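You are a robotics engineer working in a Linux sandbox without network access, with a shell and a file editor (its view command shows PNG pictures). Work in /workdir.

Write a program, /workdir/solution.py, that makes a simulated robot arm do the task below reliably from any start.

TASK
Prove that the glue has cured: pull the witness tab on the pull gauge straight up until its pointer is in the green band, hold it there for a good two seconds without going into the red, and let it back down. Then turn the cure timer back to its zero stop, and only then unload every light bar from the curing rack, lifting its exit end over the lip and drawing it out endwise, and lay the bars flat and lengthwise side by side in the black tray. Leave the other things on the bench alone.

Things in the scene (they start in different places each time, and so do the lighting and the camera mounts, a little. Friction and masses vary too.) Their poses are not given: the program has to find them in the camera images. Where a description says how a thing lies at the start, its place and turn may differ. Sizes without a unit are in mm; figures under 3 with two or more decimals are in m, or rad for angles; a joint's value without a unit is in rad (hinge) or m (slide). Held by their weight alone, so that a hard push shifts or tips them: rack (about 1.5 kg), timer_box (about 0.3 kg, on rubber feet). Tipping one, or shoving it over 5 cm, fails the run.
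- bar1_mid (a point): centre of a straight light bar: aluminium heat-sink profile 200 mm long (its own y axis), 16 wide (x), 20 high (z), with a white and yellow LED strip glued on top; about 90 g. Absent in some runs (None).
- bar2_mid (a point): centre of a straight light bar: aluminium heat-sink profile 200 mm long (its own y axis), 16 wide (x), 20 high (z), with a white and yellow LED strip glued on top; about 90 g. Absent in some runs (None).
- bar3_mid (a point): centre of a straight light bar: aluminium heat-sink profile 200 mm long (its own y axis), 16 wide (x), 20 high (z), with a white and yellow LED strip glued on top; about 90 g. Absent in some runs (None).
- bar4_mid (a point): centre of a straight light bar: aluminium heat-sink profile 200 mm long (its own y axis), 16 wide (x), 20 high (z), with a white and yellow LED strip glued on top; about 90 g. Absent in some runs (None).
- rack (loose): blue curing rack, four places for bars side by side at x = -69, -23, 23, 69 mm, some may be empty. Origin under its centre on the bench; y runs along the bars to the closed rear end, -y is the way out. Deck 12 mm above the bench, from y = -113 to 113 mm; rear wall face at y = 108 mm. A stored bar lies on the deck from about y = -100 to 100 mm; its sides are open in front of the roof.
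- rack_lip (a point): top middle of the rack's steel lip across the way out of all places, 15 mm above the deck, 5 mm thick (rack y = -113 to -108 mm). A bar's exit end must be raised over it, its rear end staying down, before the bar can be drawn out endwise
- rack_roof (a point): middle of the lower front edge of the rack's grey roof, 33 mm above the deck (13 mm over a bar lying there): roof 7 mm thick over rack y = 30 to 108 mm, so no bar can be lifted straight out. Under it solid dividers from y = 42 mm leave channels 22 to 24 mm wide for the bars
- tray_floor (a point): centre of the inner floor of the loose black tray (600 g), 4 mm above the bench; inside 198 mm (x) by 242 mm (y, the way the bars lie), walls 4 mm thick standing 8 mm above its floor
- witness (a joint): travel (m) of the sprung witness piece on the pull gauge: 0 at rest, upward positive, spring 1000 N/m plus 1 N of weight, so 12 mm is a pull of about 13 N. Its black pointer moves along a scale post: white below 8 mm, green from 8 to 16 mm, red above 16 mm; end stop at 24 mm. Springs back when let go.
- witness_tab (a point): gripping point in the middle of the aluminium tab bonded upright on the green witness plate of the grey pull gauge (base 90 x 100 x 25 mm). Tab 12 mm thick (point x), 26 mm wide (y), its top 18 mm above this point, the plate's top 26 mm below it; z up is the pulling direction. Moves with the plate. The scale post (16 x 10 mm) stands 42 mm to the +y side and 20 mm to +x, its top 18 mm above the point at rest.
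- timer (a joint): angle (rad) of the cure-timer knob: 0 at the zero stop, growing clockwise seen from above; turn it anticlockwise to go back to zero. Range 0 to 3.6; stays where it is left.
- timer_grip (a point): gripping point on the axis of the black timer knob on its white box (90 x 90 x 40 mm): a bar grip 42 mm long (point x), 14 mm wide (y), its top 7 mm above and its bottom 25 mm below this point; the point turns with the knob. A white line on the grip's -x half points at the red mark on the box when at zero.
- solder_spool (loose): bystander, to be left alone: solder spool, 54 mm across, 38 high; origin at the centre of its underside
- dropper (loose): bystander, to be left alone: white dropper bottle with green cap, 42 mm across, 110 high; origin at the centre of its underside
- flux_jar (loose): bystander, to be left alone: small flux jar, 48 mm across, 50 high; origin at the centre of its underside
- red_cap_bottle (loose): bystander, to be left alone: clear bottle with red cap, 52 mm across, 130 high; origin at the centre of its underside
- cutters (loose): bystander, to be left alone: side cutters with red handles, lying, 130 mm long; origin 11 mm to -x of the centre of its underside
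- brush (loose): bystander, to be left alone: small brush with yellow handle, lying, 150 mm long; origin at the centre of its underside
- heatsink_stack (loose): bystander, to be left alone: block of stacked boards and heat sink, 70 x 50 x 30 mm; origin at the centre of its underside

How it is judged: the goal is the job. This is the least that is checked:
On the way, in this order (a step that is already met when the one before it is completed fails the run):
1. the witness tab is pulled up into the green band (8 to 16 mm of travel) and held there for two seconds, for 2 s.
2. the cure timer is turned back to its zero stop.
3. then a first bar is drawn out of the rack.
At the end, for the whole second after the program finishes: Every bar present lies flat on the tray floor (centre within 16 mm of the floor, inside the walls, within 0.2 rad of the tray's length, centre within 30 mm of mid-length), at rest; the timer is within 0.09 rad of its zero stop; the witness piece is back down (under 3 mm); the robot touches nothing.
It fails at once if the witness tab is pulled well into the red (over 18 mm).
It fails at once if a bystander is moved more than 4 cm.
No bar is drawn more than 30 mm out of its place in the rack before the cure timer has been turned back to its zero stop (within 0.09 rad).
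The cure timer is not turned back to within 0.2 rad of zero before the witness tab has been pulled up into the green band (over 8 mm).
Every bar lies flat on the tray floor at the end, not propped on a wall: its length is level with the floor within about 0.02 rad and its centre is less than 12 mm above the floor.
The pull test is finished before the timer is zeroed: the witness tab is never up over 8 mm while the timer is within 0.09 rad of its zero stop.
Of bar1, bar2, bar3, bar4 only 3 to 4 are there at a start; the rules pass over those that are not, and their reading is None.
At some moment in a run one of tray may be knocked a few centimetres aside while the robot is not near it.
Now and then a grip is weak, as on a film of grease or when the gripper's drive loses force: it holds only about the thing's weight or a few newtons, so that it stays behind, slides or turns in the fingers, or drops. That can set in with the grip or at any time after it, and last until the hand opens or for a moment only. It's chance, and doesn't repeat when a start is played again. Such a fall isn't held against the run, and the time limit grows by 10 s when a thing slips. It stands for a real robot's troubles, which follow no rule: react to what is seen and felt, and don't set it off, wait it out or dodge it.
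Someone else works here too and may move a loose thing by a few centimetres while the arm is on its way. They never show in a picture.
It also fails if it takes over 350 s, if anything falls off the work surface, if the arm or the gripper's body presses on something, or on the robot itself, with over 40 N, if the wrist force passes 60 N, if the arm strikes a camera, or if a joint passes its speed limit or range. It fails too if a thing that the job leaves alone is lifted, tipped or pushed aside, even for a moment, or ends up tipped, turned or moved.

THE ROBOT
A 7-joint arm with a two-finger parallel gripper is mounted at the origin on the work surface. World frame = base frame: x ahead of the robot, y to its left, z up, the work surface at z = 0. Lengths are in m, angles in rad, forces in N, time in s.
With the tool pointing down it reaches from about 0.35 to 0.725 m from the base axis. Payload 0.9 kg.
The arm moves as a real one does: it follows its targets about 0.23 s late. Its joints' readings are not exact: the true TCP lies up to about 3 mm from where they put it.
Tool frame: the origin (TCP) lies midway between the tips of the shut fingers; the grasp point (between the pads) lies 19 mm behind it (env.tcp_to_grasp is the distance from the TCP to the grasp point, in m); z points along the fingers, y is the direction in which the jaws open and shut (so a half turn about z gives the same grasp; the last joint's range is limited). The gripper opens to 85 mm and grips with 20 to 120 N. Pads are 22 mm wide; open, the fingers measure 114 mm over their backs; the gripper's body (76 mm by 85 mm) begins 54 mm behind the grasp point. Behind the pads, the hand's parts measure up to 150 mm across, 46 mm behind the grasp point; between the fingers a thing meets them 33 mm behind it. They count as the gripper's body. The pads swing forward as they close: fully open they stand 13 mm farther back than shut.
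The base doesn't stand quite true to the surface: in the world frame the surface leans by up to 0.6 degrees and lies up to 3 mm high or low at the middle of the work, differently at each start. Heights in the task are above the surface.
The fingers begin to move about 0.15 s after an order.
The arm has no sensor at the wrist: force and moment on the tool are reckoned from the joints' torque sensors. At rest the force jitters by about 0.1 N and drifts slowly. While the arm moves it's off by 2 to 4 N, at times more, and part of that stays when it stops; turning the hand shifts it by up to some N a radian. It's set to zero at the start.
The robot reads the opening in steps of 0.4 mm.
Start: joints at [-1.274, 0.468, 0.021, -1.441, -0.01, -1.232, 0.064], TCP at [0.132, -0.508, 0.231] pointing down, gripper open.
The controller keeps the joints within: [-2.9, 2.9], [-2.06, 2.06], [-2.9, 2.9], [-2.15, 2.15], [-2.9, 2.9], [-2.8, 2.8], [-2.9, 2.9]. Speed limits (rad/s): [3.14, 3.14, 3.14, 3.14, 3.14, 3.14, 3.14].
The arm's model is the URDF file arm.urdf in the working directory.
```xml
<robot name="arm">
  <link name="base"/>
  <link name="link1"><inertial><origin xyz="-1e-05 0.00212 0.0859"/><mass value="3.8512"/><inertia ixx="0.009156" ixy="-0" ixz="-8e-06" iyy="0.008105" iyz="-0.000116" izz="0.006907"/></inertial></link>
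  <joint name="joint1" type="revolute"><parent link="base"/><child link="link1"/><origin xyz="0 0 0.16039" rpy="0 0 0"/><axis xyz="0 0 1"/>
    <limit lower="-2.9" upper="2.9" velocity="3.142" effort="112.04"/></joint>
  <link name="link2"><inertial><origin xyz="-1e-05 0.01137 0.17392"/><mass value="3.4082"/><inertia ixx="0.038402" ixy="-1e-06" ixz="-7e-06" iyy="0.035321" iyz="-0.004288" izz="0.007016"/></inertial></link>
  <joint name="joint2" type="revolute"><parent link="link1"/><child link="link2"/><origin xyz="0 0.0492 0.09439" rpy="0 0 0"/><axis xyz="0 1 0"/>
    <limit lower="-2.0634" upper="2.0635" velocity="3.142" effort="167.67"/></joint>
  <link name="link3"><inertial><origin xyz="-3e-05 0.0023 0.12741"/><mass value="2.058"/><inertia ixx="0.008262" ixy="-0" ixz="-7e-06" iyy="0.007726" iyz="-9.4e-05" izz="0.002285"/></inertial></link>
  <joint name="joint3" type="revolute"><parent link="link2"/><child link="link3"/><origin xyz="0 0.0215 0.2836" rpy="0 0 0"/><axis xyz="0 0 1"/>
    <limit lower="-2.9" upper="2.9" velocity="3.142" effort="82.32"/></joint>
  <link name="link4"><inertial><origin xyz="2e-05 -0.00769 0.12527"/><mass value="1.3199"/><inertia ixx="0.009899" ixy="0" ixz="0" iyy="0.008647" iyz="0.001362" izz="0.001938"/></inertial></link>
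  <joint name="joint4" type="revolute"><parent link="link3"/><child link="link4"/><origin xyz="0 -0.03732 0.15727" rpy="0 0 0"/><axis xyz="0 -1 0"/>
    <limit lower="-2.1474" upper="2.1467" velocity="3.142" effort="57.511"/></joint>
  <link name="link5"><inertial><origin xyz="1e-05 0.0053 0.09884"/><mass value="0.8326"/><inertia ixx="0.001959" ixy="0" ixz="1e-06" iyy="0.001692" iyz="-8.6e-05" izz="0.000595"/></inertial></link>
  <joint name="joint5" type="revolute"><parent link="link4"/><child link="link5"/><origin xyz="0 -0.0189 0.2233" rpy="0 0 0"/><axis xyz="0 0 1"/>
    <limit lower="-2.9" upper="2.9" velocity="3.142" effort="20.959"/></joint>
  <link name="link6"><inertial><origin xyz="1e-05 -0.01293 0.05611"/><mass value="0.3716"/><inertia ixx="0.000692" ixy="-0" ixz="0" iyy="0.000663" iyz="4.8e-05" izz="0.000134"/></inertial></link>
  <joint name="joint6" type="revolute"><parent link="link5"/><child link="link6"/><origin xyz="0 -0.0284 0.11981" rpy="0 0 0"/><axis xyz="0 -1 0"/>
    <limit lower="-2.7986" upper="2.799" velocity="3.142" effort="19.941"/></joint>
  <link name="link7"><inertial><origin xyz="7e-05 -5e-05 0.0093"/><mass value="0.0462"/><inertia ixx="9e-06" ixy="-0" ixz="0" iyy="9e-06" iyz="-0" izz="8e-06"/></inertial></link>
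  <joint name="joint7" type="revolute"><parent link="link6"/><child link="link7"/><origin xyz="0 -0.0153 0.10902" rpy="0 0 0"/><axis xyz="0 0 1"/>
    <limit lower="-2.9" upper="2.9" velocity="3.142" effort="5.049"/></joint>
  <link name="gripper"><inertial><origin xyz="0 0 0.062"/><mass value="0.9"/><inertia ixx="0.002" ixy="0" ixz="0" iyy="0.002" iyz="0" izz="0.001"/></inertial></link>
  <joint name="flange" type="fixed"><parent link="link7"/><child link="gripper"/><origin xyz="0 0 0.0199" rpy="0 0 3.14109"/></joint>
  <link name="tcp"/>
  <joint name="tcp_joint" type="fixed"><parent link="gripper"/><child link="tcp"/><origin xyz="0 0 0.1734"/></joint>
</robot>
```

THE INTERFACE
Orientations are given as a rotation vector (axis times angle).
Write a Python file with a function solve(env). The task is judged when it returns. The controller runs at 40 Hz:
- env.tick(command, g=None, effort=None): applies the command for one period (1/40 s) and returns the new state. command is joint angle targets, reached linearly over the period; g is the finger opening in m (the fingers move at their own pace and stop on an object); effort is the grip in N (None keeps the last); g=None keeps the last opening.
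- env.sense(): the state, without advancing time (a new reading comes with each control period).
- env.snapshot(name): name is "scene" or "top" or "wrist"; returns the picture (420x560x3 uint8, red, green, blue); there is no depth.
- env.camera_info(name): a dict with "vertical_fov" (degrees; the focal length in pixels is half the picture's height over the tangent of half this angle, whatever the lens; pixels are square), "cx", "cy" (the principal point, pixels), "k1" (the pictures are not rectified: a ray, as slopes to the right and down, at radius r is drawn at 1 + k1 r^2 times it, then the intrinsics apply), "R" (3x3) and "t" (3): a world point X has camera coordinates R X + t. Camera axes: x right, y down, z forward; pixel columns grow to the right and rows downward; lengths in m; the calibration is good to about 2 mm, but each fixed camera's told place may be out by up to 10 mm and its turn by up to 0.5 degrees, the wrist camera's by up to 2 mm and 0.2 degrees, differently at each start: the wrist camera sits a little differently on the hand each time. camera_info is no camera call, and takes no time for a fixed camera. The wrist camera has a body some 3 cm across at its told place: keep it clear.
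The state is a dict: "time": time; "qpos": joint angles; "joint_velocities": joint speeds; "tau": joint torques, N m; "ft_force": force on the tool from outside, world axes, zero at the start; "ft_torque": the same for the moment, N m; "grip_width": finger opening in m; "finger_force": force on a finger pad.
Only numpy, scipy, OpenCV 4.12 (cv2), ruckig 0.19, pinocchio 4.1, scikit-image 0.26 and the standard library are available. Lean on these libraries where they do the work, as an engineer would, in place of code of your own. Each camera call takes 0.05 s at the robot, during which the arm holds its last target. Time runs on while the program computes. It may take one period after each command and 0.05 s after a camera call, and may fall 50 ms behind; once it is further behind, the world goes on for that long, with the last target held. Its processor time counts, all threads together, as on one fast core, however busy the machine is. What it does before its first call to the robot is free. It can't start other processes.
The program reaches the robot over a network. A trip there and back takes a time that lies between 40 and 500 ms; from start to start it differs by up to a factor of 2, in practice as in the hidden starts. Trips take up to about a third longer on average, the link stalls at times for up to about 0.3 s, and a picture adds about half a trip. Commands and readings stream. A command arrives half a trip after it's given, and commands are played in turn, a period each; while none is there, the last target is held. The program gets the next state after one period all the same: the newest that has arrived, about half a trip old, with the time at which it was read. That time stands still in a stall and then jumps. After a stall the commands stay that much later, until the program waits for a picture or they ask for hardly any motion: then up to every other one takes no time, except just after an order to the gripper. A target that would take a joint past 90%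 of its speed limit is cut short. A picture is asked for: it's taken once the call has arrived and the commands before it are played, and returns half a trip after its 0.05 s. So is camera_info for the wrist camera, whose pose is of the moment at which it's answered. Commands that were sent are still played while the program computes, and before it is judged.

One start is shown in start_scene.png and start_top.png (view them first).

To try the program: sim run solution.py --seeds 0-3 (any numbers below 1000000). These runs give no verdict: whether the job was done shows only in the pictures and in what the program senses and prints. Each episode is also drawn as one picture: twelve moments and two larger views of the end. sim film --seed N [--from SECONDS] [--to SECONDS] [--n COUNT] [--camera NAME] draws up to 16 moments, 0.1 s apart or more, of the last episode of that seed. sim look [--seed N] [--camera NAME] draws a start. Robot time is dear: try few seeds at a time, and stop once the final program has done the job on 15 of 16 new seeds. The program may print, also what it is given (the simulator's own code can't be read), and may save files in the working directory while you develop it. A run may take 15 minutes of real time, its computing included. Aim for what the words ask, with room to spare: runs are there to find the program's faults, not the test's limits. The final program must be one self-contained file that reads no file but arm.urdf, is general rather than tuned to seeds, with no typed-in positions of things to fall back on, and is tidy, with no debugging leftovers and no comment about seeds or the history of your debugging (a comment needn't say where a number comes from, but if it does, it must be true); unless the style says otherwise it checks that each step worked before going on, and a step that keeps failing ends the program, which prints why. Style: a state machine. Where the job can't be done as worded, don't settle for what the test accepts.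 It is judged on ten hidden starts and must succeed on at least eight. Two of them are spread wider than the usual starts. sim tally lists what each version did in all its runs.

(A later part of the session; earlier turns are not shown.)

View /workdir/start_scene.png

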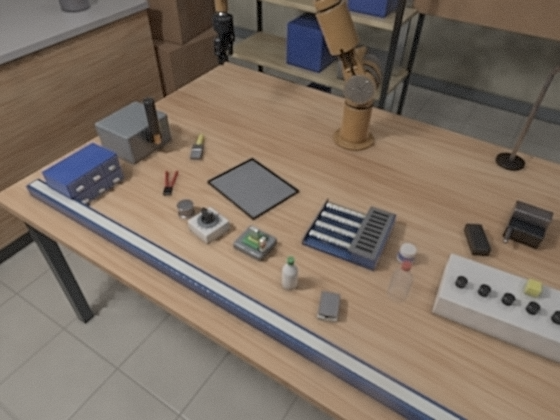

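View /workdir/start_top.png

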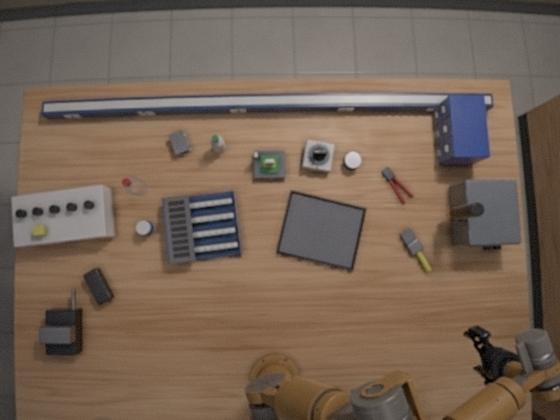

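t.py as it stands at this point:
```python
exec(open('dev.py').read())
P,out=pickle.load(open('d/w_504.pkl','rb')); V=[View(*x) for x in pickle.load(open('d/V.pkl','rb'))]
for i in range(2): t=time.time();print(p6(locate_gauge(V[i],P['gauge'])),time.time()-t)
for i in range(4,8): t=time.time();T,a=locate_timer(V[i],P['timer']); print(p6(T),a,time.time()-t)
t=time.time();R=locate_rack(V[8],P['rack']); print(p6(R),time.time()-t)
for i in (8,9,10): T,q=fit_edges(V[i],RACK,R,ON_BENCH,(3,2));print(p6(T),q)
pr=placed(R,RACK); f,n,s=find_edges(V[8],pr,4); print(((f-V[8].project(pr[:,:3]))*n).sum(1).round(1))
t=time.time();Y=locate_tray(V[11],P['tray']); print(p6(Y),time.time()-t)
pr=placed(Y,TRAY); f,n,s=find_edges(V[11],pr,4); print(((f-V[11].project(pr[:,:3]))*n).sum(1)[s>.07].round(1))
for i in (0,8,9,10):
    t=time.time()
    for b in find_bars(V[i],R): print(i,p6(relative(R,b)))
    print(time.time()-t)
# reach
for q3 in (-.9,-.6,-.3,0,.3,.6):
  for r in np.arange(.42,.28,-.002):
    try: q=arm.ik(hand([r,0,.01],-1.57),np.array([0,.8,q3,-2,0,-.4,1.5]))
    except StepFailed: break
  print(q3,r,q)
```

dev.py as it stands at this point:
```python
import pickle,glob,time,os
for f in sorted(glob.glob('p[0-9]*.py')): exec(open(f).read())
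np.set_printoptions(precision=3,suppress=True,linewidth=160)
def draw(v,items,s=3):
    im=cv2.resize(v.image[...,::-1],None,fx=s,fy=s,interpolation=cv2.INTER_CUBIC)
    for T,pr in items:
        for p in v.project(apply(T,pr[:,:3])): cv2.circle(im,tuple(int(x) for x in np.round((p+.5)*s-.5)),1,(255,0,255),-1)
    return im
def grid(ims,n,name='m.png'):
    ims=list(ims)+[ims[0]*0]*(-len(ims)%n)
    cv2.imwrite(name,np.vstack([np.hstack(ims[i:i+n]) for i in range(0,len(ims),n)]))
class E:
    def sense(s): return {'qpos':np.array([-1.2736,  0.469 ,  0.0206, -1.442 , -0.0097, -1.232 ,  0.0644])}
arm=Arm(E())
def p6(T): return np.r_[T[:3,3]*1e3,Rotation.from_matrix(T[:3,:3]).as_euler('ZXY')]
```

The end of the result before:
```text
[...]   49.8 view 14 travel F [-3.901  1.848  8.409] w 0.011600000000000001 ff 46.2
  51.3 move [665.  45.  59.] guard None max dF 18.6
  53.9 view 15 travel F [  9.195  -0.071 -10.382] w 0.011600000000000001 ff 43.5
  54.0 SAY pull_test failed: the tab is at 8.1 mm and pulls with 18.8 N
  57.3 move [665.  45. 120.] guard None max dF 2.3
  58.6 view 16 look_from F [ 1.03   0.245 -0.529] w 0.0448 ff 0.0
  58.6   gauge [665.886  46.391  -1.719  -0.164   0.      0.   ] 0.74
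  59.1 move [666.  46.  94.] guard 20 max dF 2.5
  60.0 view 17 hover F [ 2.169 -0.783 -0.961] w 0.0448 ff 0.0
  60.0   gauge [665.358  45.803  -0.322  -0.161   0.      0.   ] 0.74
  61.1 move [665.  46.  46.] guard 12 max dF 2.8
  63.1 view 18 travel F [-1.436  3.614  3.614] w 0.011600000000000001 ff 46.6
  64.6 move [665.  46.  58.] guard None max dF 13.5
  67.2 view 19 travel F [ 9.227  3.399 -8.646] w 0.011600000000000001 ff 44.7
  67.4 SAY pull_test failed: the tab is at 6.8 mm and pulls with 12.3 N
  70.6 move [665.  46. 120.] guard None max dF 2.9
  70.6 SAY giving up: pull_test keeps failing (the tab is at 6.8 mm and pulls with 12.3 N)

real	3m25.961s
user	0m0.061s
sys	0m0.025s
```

```bash
cd /workdir; cat >> dev.py <<'E'
def load(n=None):
    f=f'd/run_{n}.pkl' if n else max(glob.glob('d/run_*.pkl'),key=os.path.getmtime)
    G=pickle.load(open(f,'rb')); return G,[View(*v[:3]) for v in G['views']]
E
sed -i 's/cv2.resize(v.image\[...,::-1\]/cv2.resize(v.image[...,::-1].astype(np.uint8)/' dev.py
cat > t.py <<'E'
exec(open('dev.py').read())
G,V=load()
for s in G['states'][::5]:
    if 6.5<s['time']<14: print(round(s['time'],2),arm.fk(s['cmd'])[:3,3]*1e3,arm.fk(s['qpos'])[:3,3]*1e3,s['ft_force'],s['ft_torque'],s['grip_width'],round(s['finger_force'],1))
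g=pose(.665327,.045644,.00005,-.158); ims=[]
for i,z in ((2,0),(3,.012)):
    T,q=fit_edges(V[i],PLATE,shifted(g,z*UP),(.0005,.0005,.01,0,0,0),(20,10,4,2)); print(p6(T),q); ims.append(draw(V[i],[(T,PLATE)],2))
    T,q=fit_edges(V[i],PLATE,T,(.005,.005,.01,0,0,0),(4,2)); print(p6(T),q)
grid(ims,2)
E
python t.py
```

View /workdir/m.png

```text
6.62 [665.487  46.058  64.637] [665.748  46.732  87.173] [0.155 0.724 0.315] [ 0.099 -0.04   0.028] 0.045200000000000004 0.0
6.75 [665.423  45.892  57.214] [665.564  46.717  79.935] [-0.017  0.263  0.081] [0.036 0.019 0.003] 0.045200000000000004 0.0
6.88 [665.363  45.737  50.253] [665.483  46.734  72.738] [ 0.277  1.287 -0.036] [ 0.238 -0.044  0.069] 0.045200000000000004 0.0
7.01 [665.331  45.654  46.527] [665.44   46.706  64.96 ] [ 0.644 -0.919 -1.495] [-0.112 -0.037 -0.028] 0.045200000000000004 0.0
7.13 [665.327  45.644  46.053] [665.364  46.705  57.676] [0.693 0.608 0.525] [ 0.094 -0.162  0.044] 0.045200000000000004 0.0
7.26 [665.327  45.644  46.053] [665.195  46.657  51.437] [ 1.247 -0.071 -1.285] [ 0.014 -0.182  0.024] 0.045200000000000004 0.0
7.38 [665.327  45.644  46.053] [665.11   46.619  47.9  ] [ 1.258 -0.783 -0.429] [-0.116 -0.189 -0.007] 0.045200000000000004 0.0
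7.48 [665.327  45.644  46.053] [665.252  46.255  46.883] [ 2.052 -1.019 -0.974] [-0.175 -0.303 -0.008] 0.045200000000000004 0.0
7.62 [665.327  45.644  46.053] [665.389  45.848  46.451] [ 2.346  0.61  -0.957] [ 0.115 -0.37   0.074] 0.045200000000000004 0.0
7.75 [665.327  45.644  46.053] [665.38   45.759  46.277] [ 2.496  0.901 -1.09 ] [ 0.164 -0.39   0.092] 0.045200000000000004 0.0
7.88 [665.327  45.644  46.053] [665.351  45.693  46.139] [ 2.618  0.762 -0.676] [ 0.168 -0.426  0.089] 0.0424 0.0
8.01 [665.327  45.644  46.053] [665.324  45.682  46.086] [ 2.533  0.795 -0.653] [ 0.15  -0.409  0.084] 0.0244 0.0
8.12 [665.327  45.644  46.053] [665.315  45.685  46.142] [0.11  1.307 5.299] [ 0.237  0.089 -0.143] 0.011600000000000001 46.7
8.24 [665.327  45.644  46.053] [665.307  45.671  46.153] [-0.033  1.059  4.441] [ 0.192  0.072 -0.155] 0.011600000000000001 46.5
8.38 [665.327  45.644  46.053] [665.309  45.657  46.141] [-0.082  1.127  4.428] [ 0.186  0.082 -0.158] 0.011600000000000001 46.5
8.49 [665.327  45.644  46.053] [665.316  45.687  46.143] [0.075 1.    4.383] [ 0.188  0.072 -0.153] 0.011600000000000001 46.5
8.62 [665.327  45.644  46.053] [665.302  45.662  46.138] [0.017 0.971 4.412] [ 0.183  0.079 -0.161] 0.011600000000000001 46.5
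8.75 [665.327  45.644  46.053] [665.321  45.653  46.164] [-0.059  0.995  4.36 ] [ 0.183  0.07  -0.158] 0.011600000000000001 46.5
9.16 [665.327  45.644  46.053] [665.324  45.686  46.148] [-0.019  0.994  4.454] [ 0.181  0.083 -0.161] 0.011600000000000001 46.5
9.28 [665.327  45.644  46.094] [665.304  45.666  46.143] [-0.057  0.949  4.574] [ 0.171  0.084 -0.157] 0.011600000000000001 46.5
9.38 [665.326  45.644  46.692] [665.305  45.666  46.14 ] [0.05  1.057 4.42 ] [ 0.175  0.08  -0.157] 0.011600000000000001 46.5
9.53 [665.326  45.644  48.016] [665.316  45.666  46.142] [0.016 0.887 4.431] [ 0.168  0.072 -0.157] 0.011600000000000001 46.5
9.66 [665.326  45.644  49.511] [665.313  45.694  46.145] [-0.115  0.775  4.455] [ 0.158  0.091 -0.166] 0.011600000000000001 46.5
9.78 [665.326  45.644  51.006] [665.302  45.701  46.128] [-0.093  0.713  4.444] [ 0.133  0.081 -0.182] 0.011600000000000001 46.5
9.89 [665.326  45.644  52.501] [665.255  45.661  46.158] [2.52  0.602 3.202] [ 0.124 -0.466 -0.186] 0.011600000000000001 46.2
10.03 [665.326  45.644  53.997] [665.194  45.702  46.193] [ 6.58   0.575 -1.202] [ 0.117 -1.249 -0.215] 0.011600000000000001 45.5
10.16 [665.326  45.644  55.492] [665.191  45.687  47.519] [ 7.914  1.288 -2.01 ] [ 0.221 -1.522 -0.166] 0.011600000000000001 45.2
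10.28 [665.326  45.644  56.951] [665.184  45.687  48.779] [ 8.003 -0.71  -4.6  ] [-0.102 -1.485 -0.261] 0.011600000000000001 45.0
10.39 [665.326  45.644  57.868] [665.153  45.696  49.82 ] [ 7.313  0.593 -5.845] [ 0.134 -1.391 -0.227] 0.011600000000000001 44.9
10.53 [665.326  45.644  58.053] [665.149  45.676  51.206] [ 7.53   0.62  -7.384] [ 0.152 -1.415 -0.222] 0.011600000000000001 44.6
10.65 [665.326  45.644  58.053] [665.137  45.673  52.267] [ 9.064 -0.142 -7.516] [-0.002 -1.729 -0.232] 0.011600000000000001 44.5
10.78 [665.326  45.644  58.053] [665.164  45.669  53.082] [ 8.438  0.329 -7.837] [ 0.07  -1.648 -0.228] 0.011600000000000001 44.4
10.9 [665.326  45.644  58.053] [665.136  45.678  53.395] [ 8.794  0.635 -7.979] [ 0.111 -1.721 -0.207] 0.011600000000000001 44.3
11.03 [665.326  45.644  58.053] [665.155  45.671  53.532] [ 8.943  0.536 -8.847] [ 0.13  -1.729 -0.211] 0.011600000000000001 44.3
11.16 [665.326  45.644  58.053] [665.142  45.682  53.568] [ 8.67   0.397 -9.049] [ 0.099 -1.682 -0.222] 0.011600000000000001 44.3
11.26 [665.326  45.644  58.053] [665.132  45.658  53.577] [ 8.608  0.226 -9.122] [ 0.09  -1.664 -0.231] 0.011600000000000001 44.3
11.4 [665.326  45.644  58.053] [665.143  45.669  53.583] [ 8.483  0.3   -9.043] [ 0.095 -1.645 -0.234] 0.011600000000000001 44.3
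11.52 [665.326  45.644  58.053] [665.157  45.678  53.59 ] [ 8.558  0.349 -9.181] [ 0.094 -1.642 -0.23 ] 0.011600000000000001 44.3
11.66 [665.326  45.644  58.053] [665.146  45.674  53.581] [ 8.536  0.33  -9.142] [ 0.1   -1.64  -0.229] 0.011600000000000001 44.3
11.77 [665.326  45.644  58.053] [665.145  45.658  53.58 ] [ 8.566  0.303 -9.254] [ 0.09  -1.644 -0.228] 0.011600000000000001 44.3
11.91 [665.326  45.644  58.053] [665.149  45.663  53.593] [ 8.592  0.317 -9.159] [ 0.102 -1.657 -0.23 ] 0.011600000000000001 44.3
12.02 [665.326  45.644  58.053] [665.135  45.667  53.566] [ 8.73   0.353 -9.342] [ 0.086 -1.663 -0.228] 0.011600000000000001 44.3
12.14 [665.326  45.644  58.053] [665.134  45.667  53.569] [ 8.697  0.357 -9.331] [ 0.1   -1.669 -0.226] 0.011600000000000001 44.3
12.28 [665.326  45.644  58.053] [665.143  45.675  53.584] [ 8.674  0.279 -9.35 ] [ 0.109 -1.659 -0.225] 0.011600000000000001 44.3
12.38 [665.326  45.644  58.053] [665.163  45.676  53.599] [ 8.613  0.477 -9.359] [ 0.105 -1.657 -0.224] 0.011600000000000001 44.3
12.53 [665.326  45.644  58.053] [665.15   45.683  53.59 ] [ 8.668  0.401 -9.353] [ 0.108 -1.665 -0.226] 0.011600000000000001 44.3
12.64 [665.326  45.644  58.053] [665.143  45.697  53.574] [ 8.731  0.439 -9.21 ] [ 0.123 -1.669 -0.216] 0.011600000000000001 44.3
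12.78 [665.326  45.644  58.053] [665.158  45.671  53.596] [ 8.742  0.482 -9.242] [ 0.125 -1.681 -0.218] 0.011600000000000001 44.3
13.21 [665.326  45.644  58.053] [665.154  45.687  53.579] [ 8.838  0.387 -9.257] [ 0.105 -1.689 -0.222] 0.011600000000000001 44.3
13.33 [665.326  45.644  58.053] [665.147  45.662  53.581] [ 8.682  0.387 -9.333] [ 0.1   -1.672 -0.231] 0.011600000000000001 44.3
13.46 [665.326  45.644  58.053] [665.135  45.663  53.582] [ 8.675  0.409 -9.339] [ 0.104 -1.664 -0.22 ] 0.011600000000000001 44.3
13.58 [665.326  45.644  58.053] [665.15   45.678  53.585] [ 8.701  0.447 -9.192] [ 0.103 -1.671 -0.224] 0.011600000000000001 44.3
13.7 [665.326  45.644  58.053] [665.13   45.675  53.567] [ 8.776  0.362 -9.247] [ 0.095 -1.667 -0.221] 0.011600000000000001 44.3
13.82 [665.326  45.644  58.053] [665.145  45.693  53.576] [ 8.785  0.378 -9.196] [ 0.099 -1.686 -0.224] 0.011600000000000001 44.3
13.93 [665.326  45.644  58.053] [665.144  45.669  53.596] [ 8.744  0.514 -9.132] [ 0.11  -1.666 -0.222] 0.011600000000000001 44.3
[665.304  45.025   1.61   -0.158   0.      0.   ] 0.6071428571428571
[665.276  44.965   1.753  -0.158   0.      0.   ] 0.6428571428571429
[665.391  45.15    9.522  -0.158   0.      0.   ] 0.5357142857142857
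[665.371  45.136   9.558  -0.158   0.      0.   ] 0.5446428571428571
```

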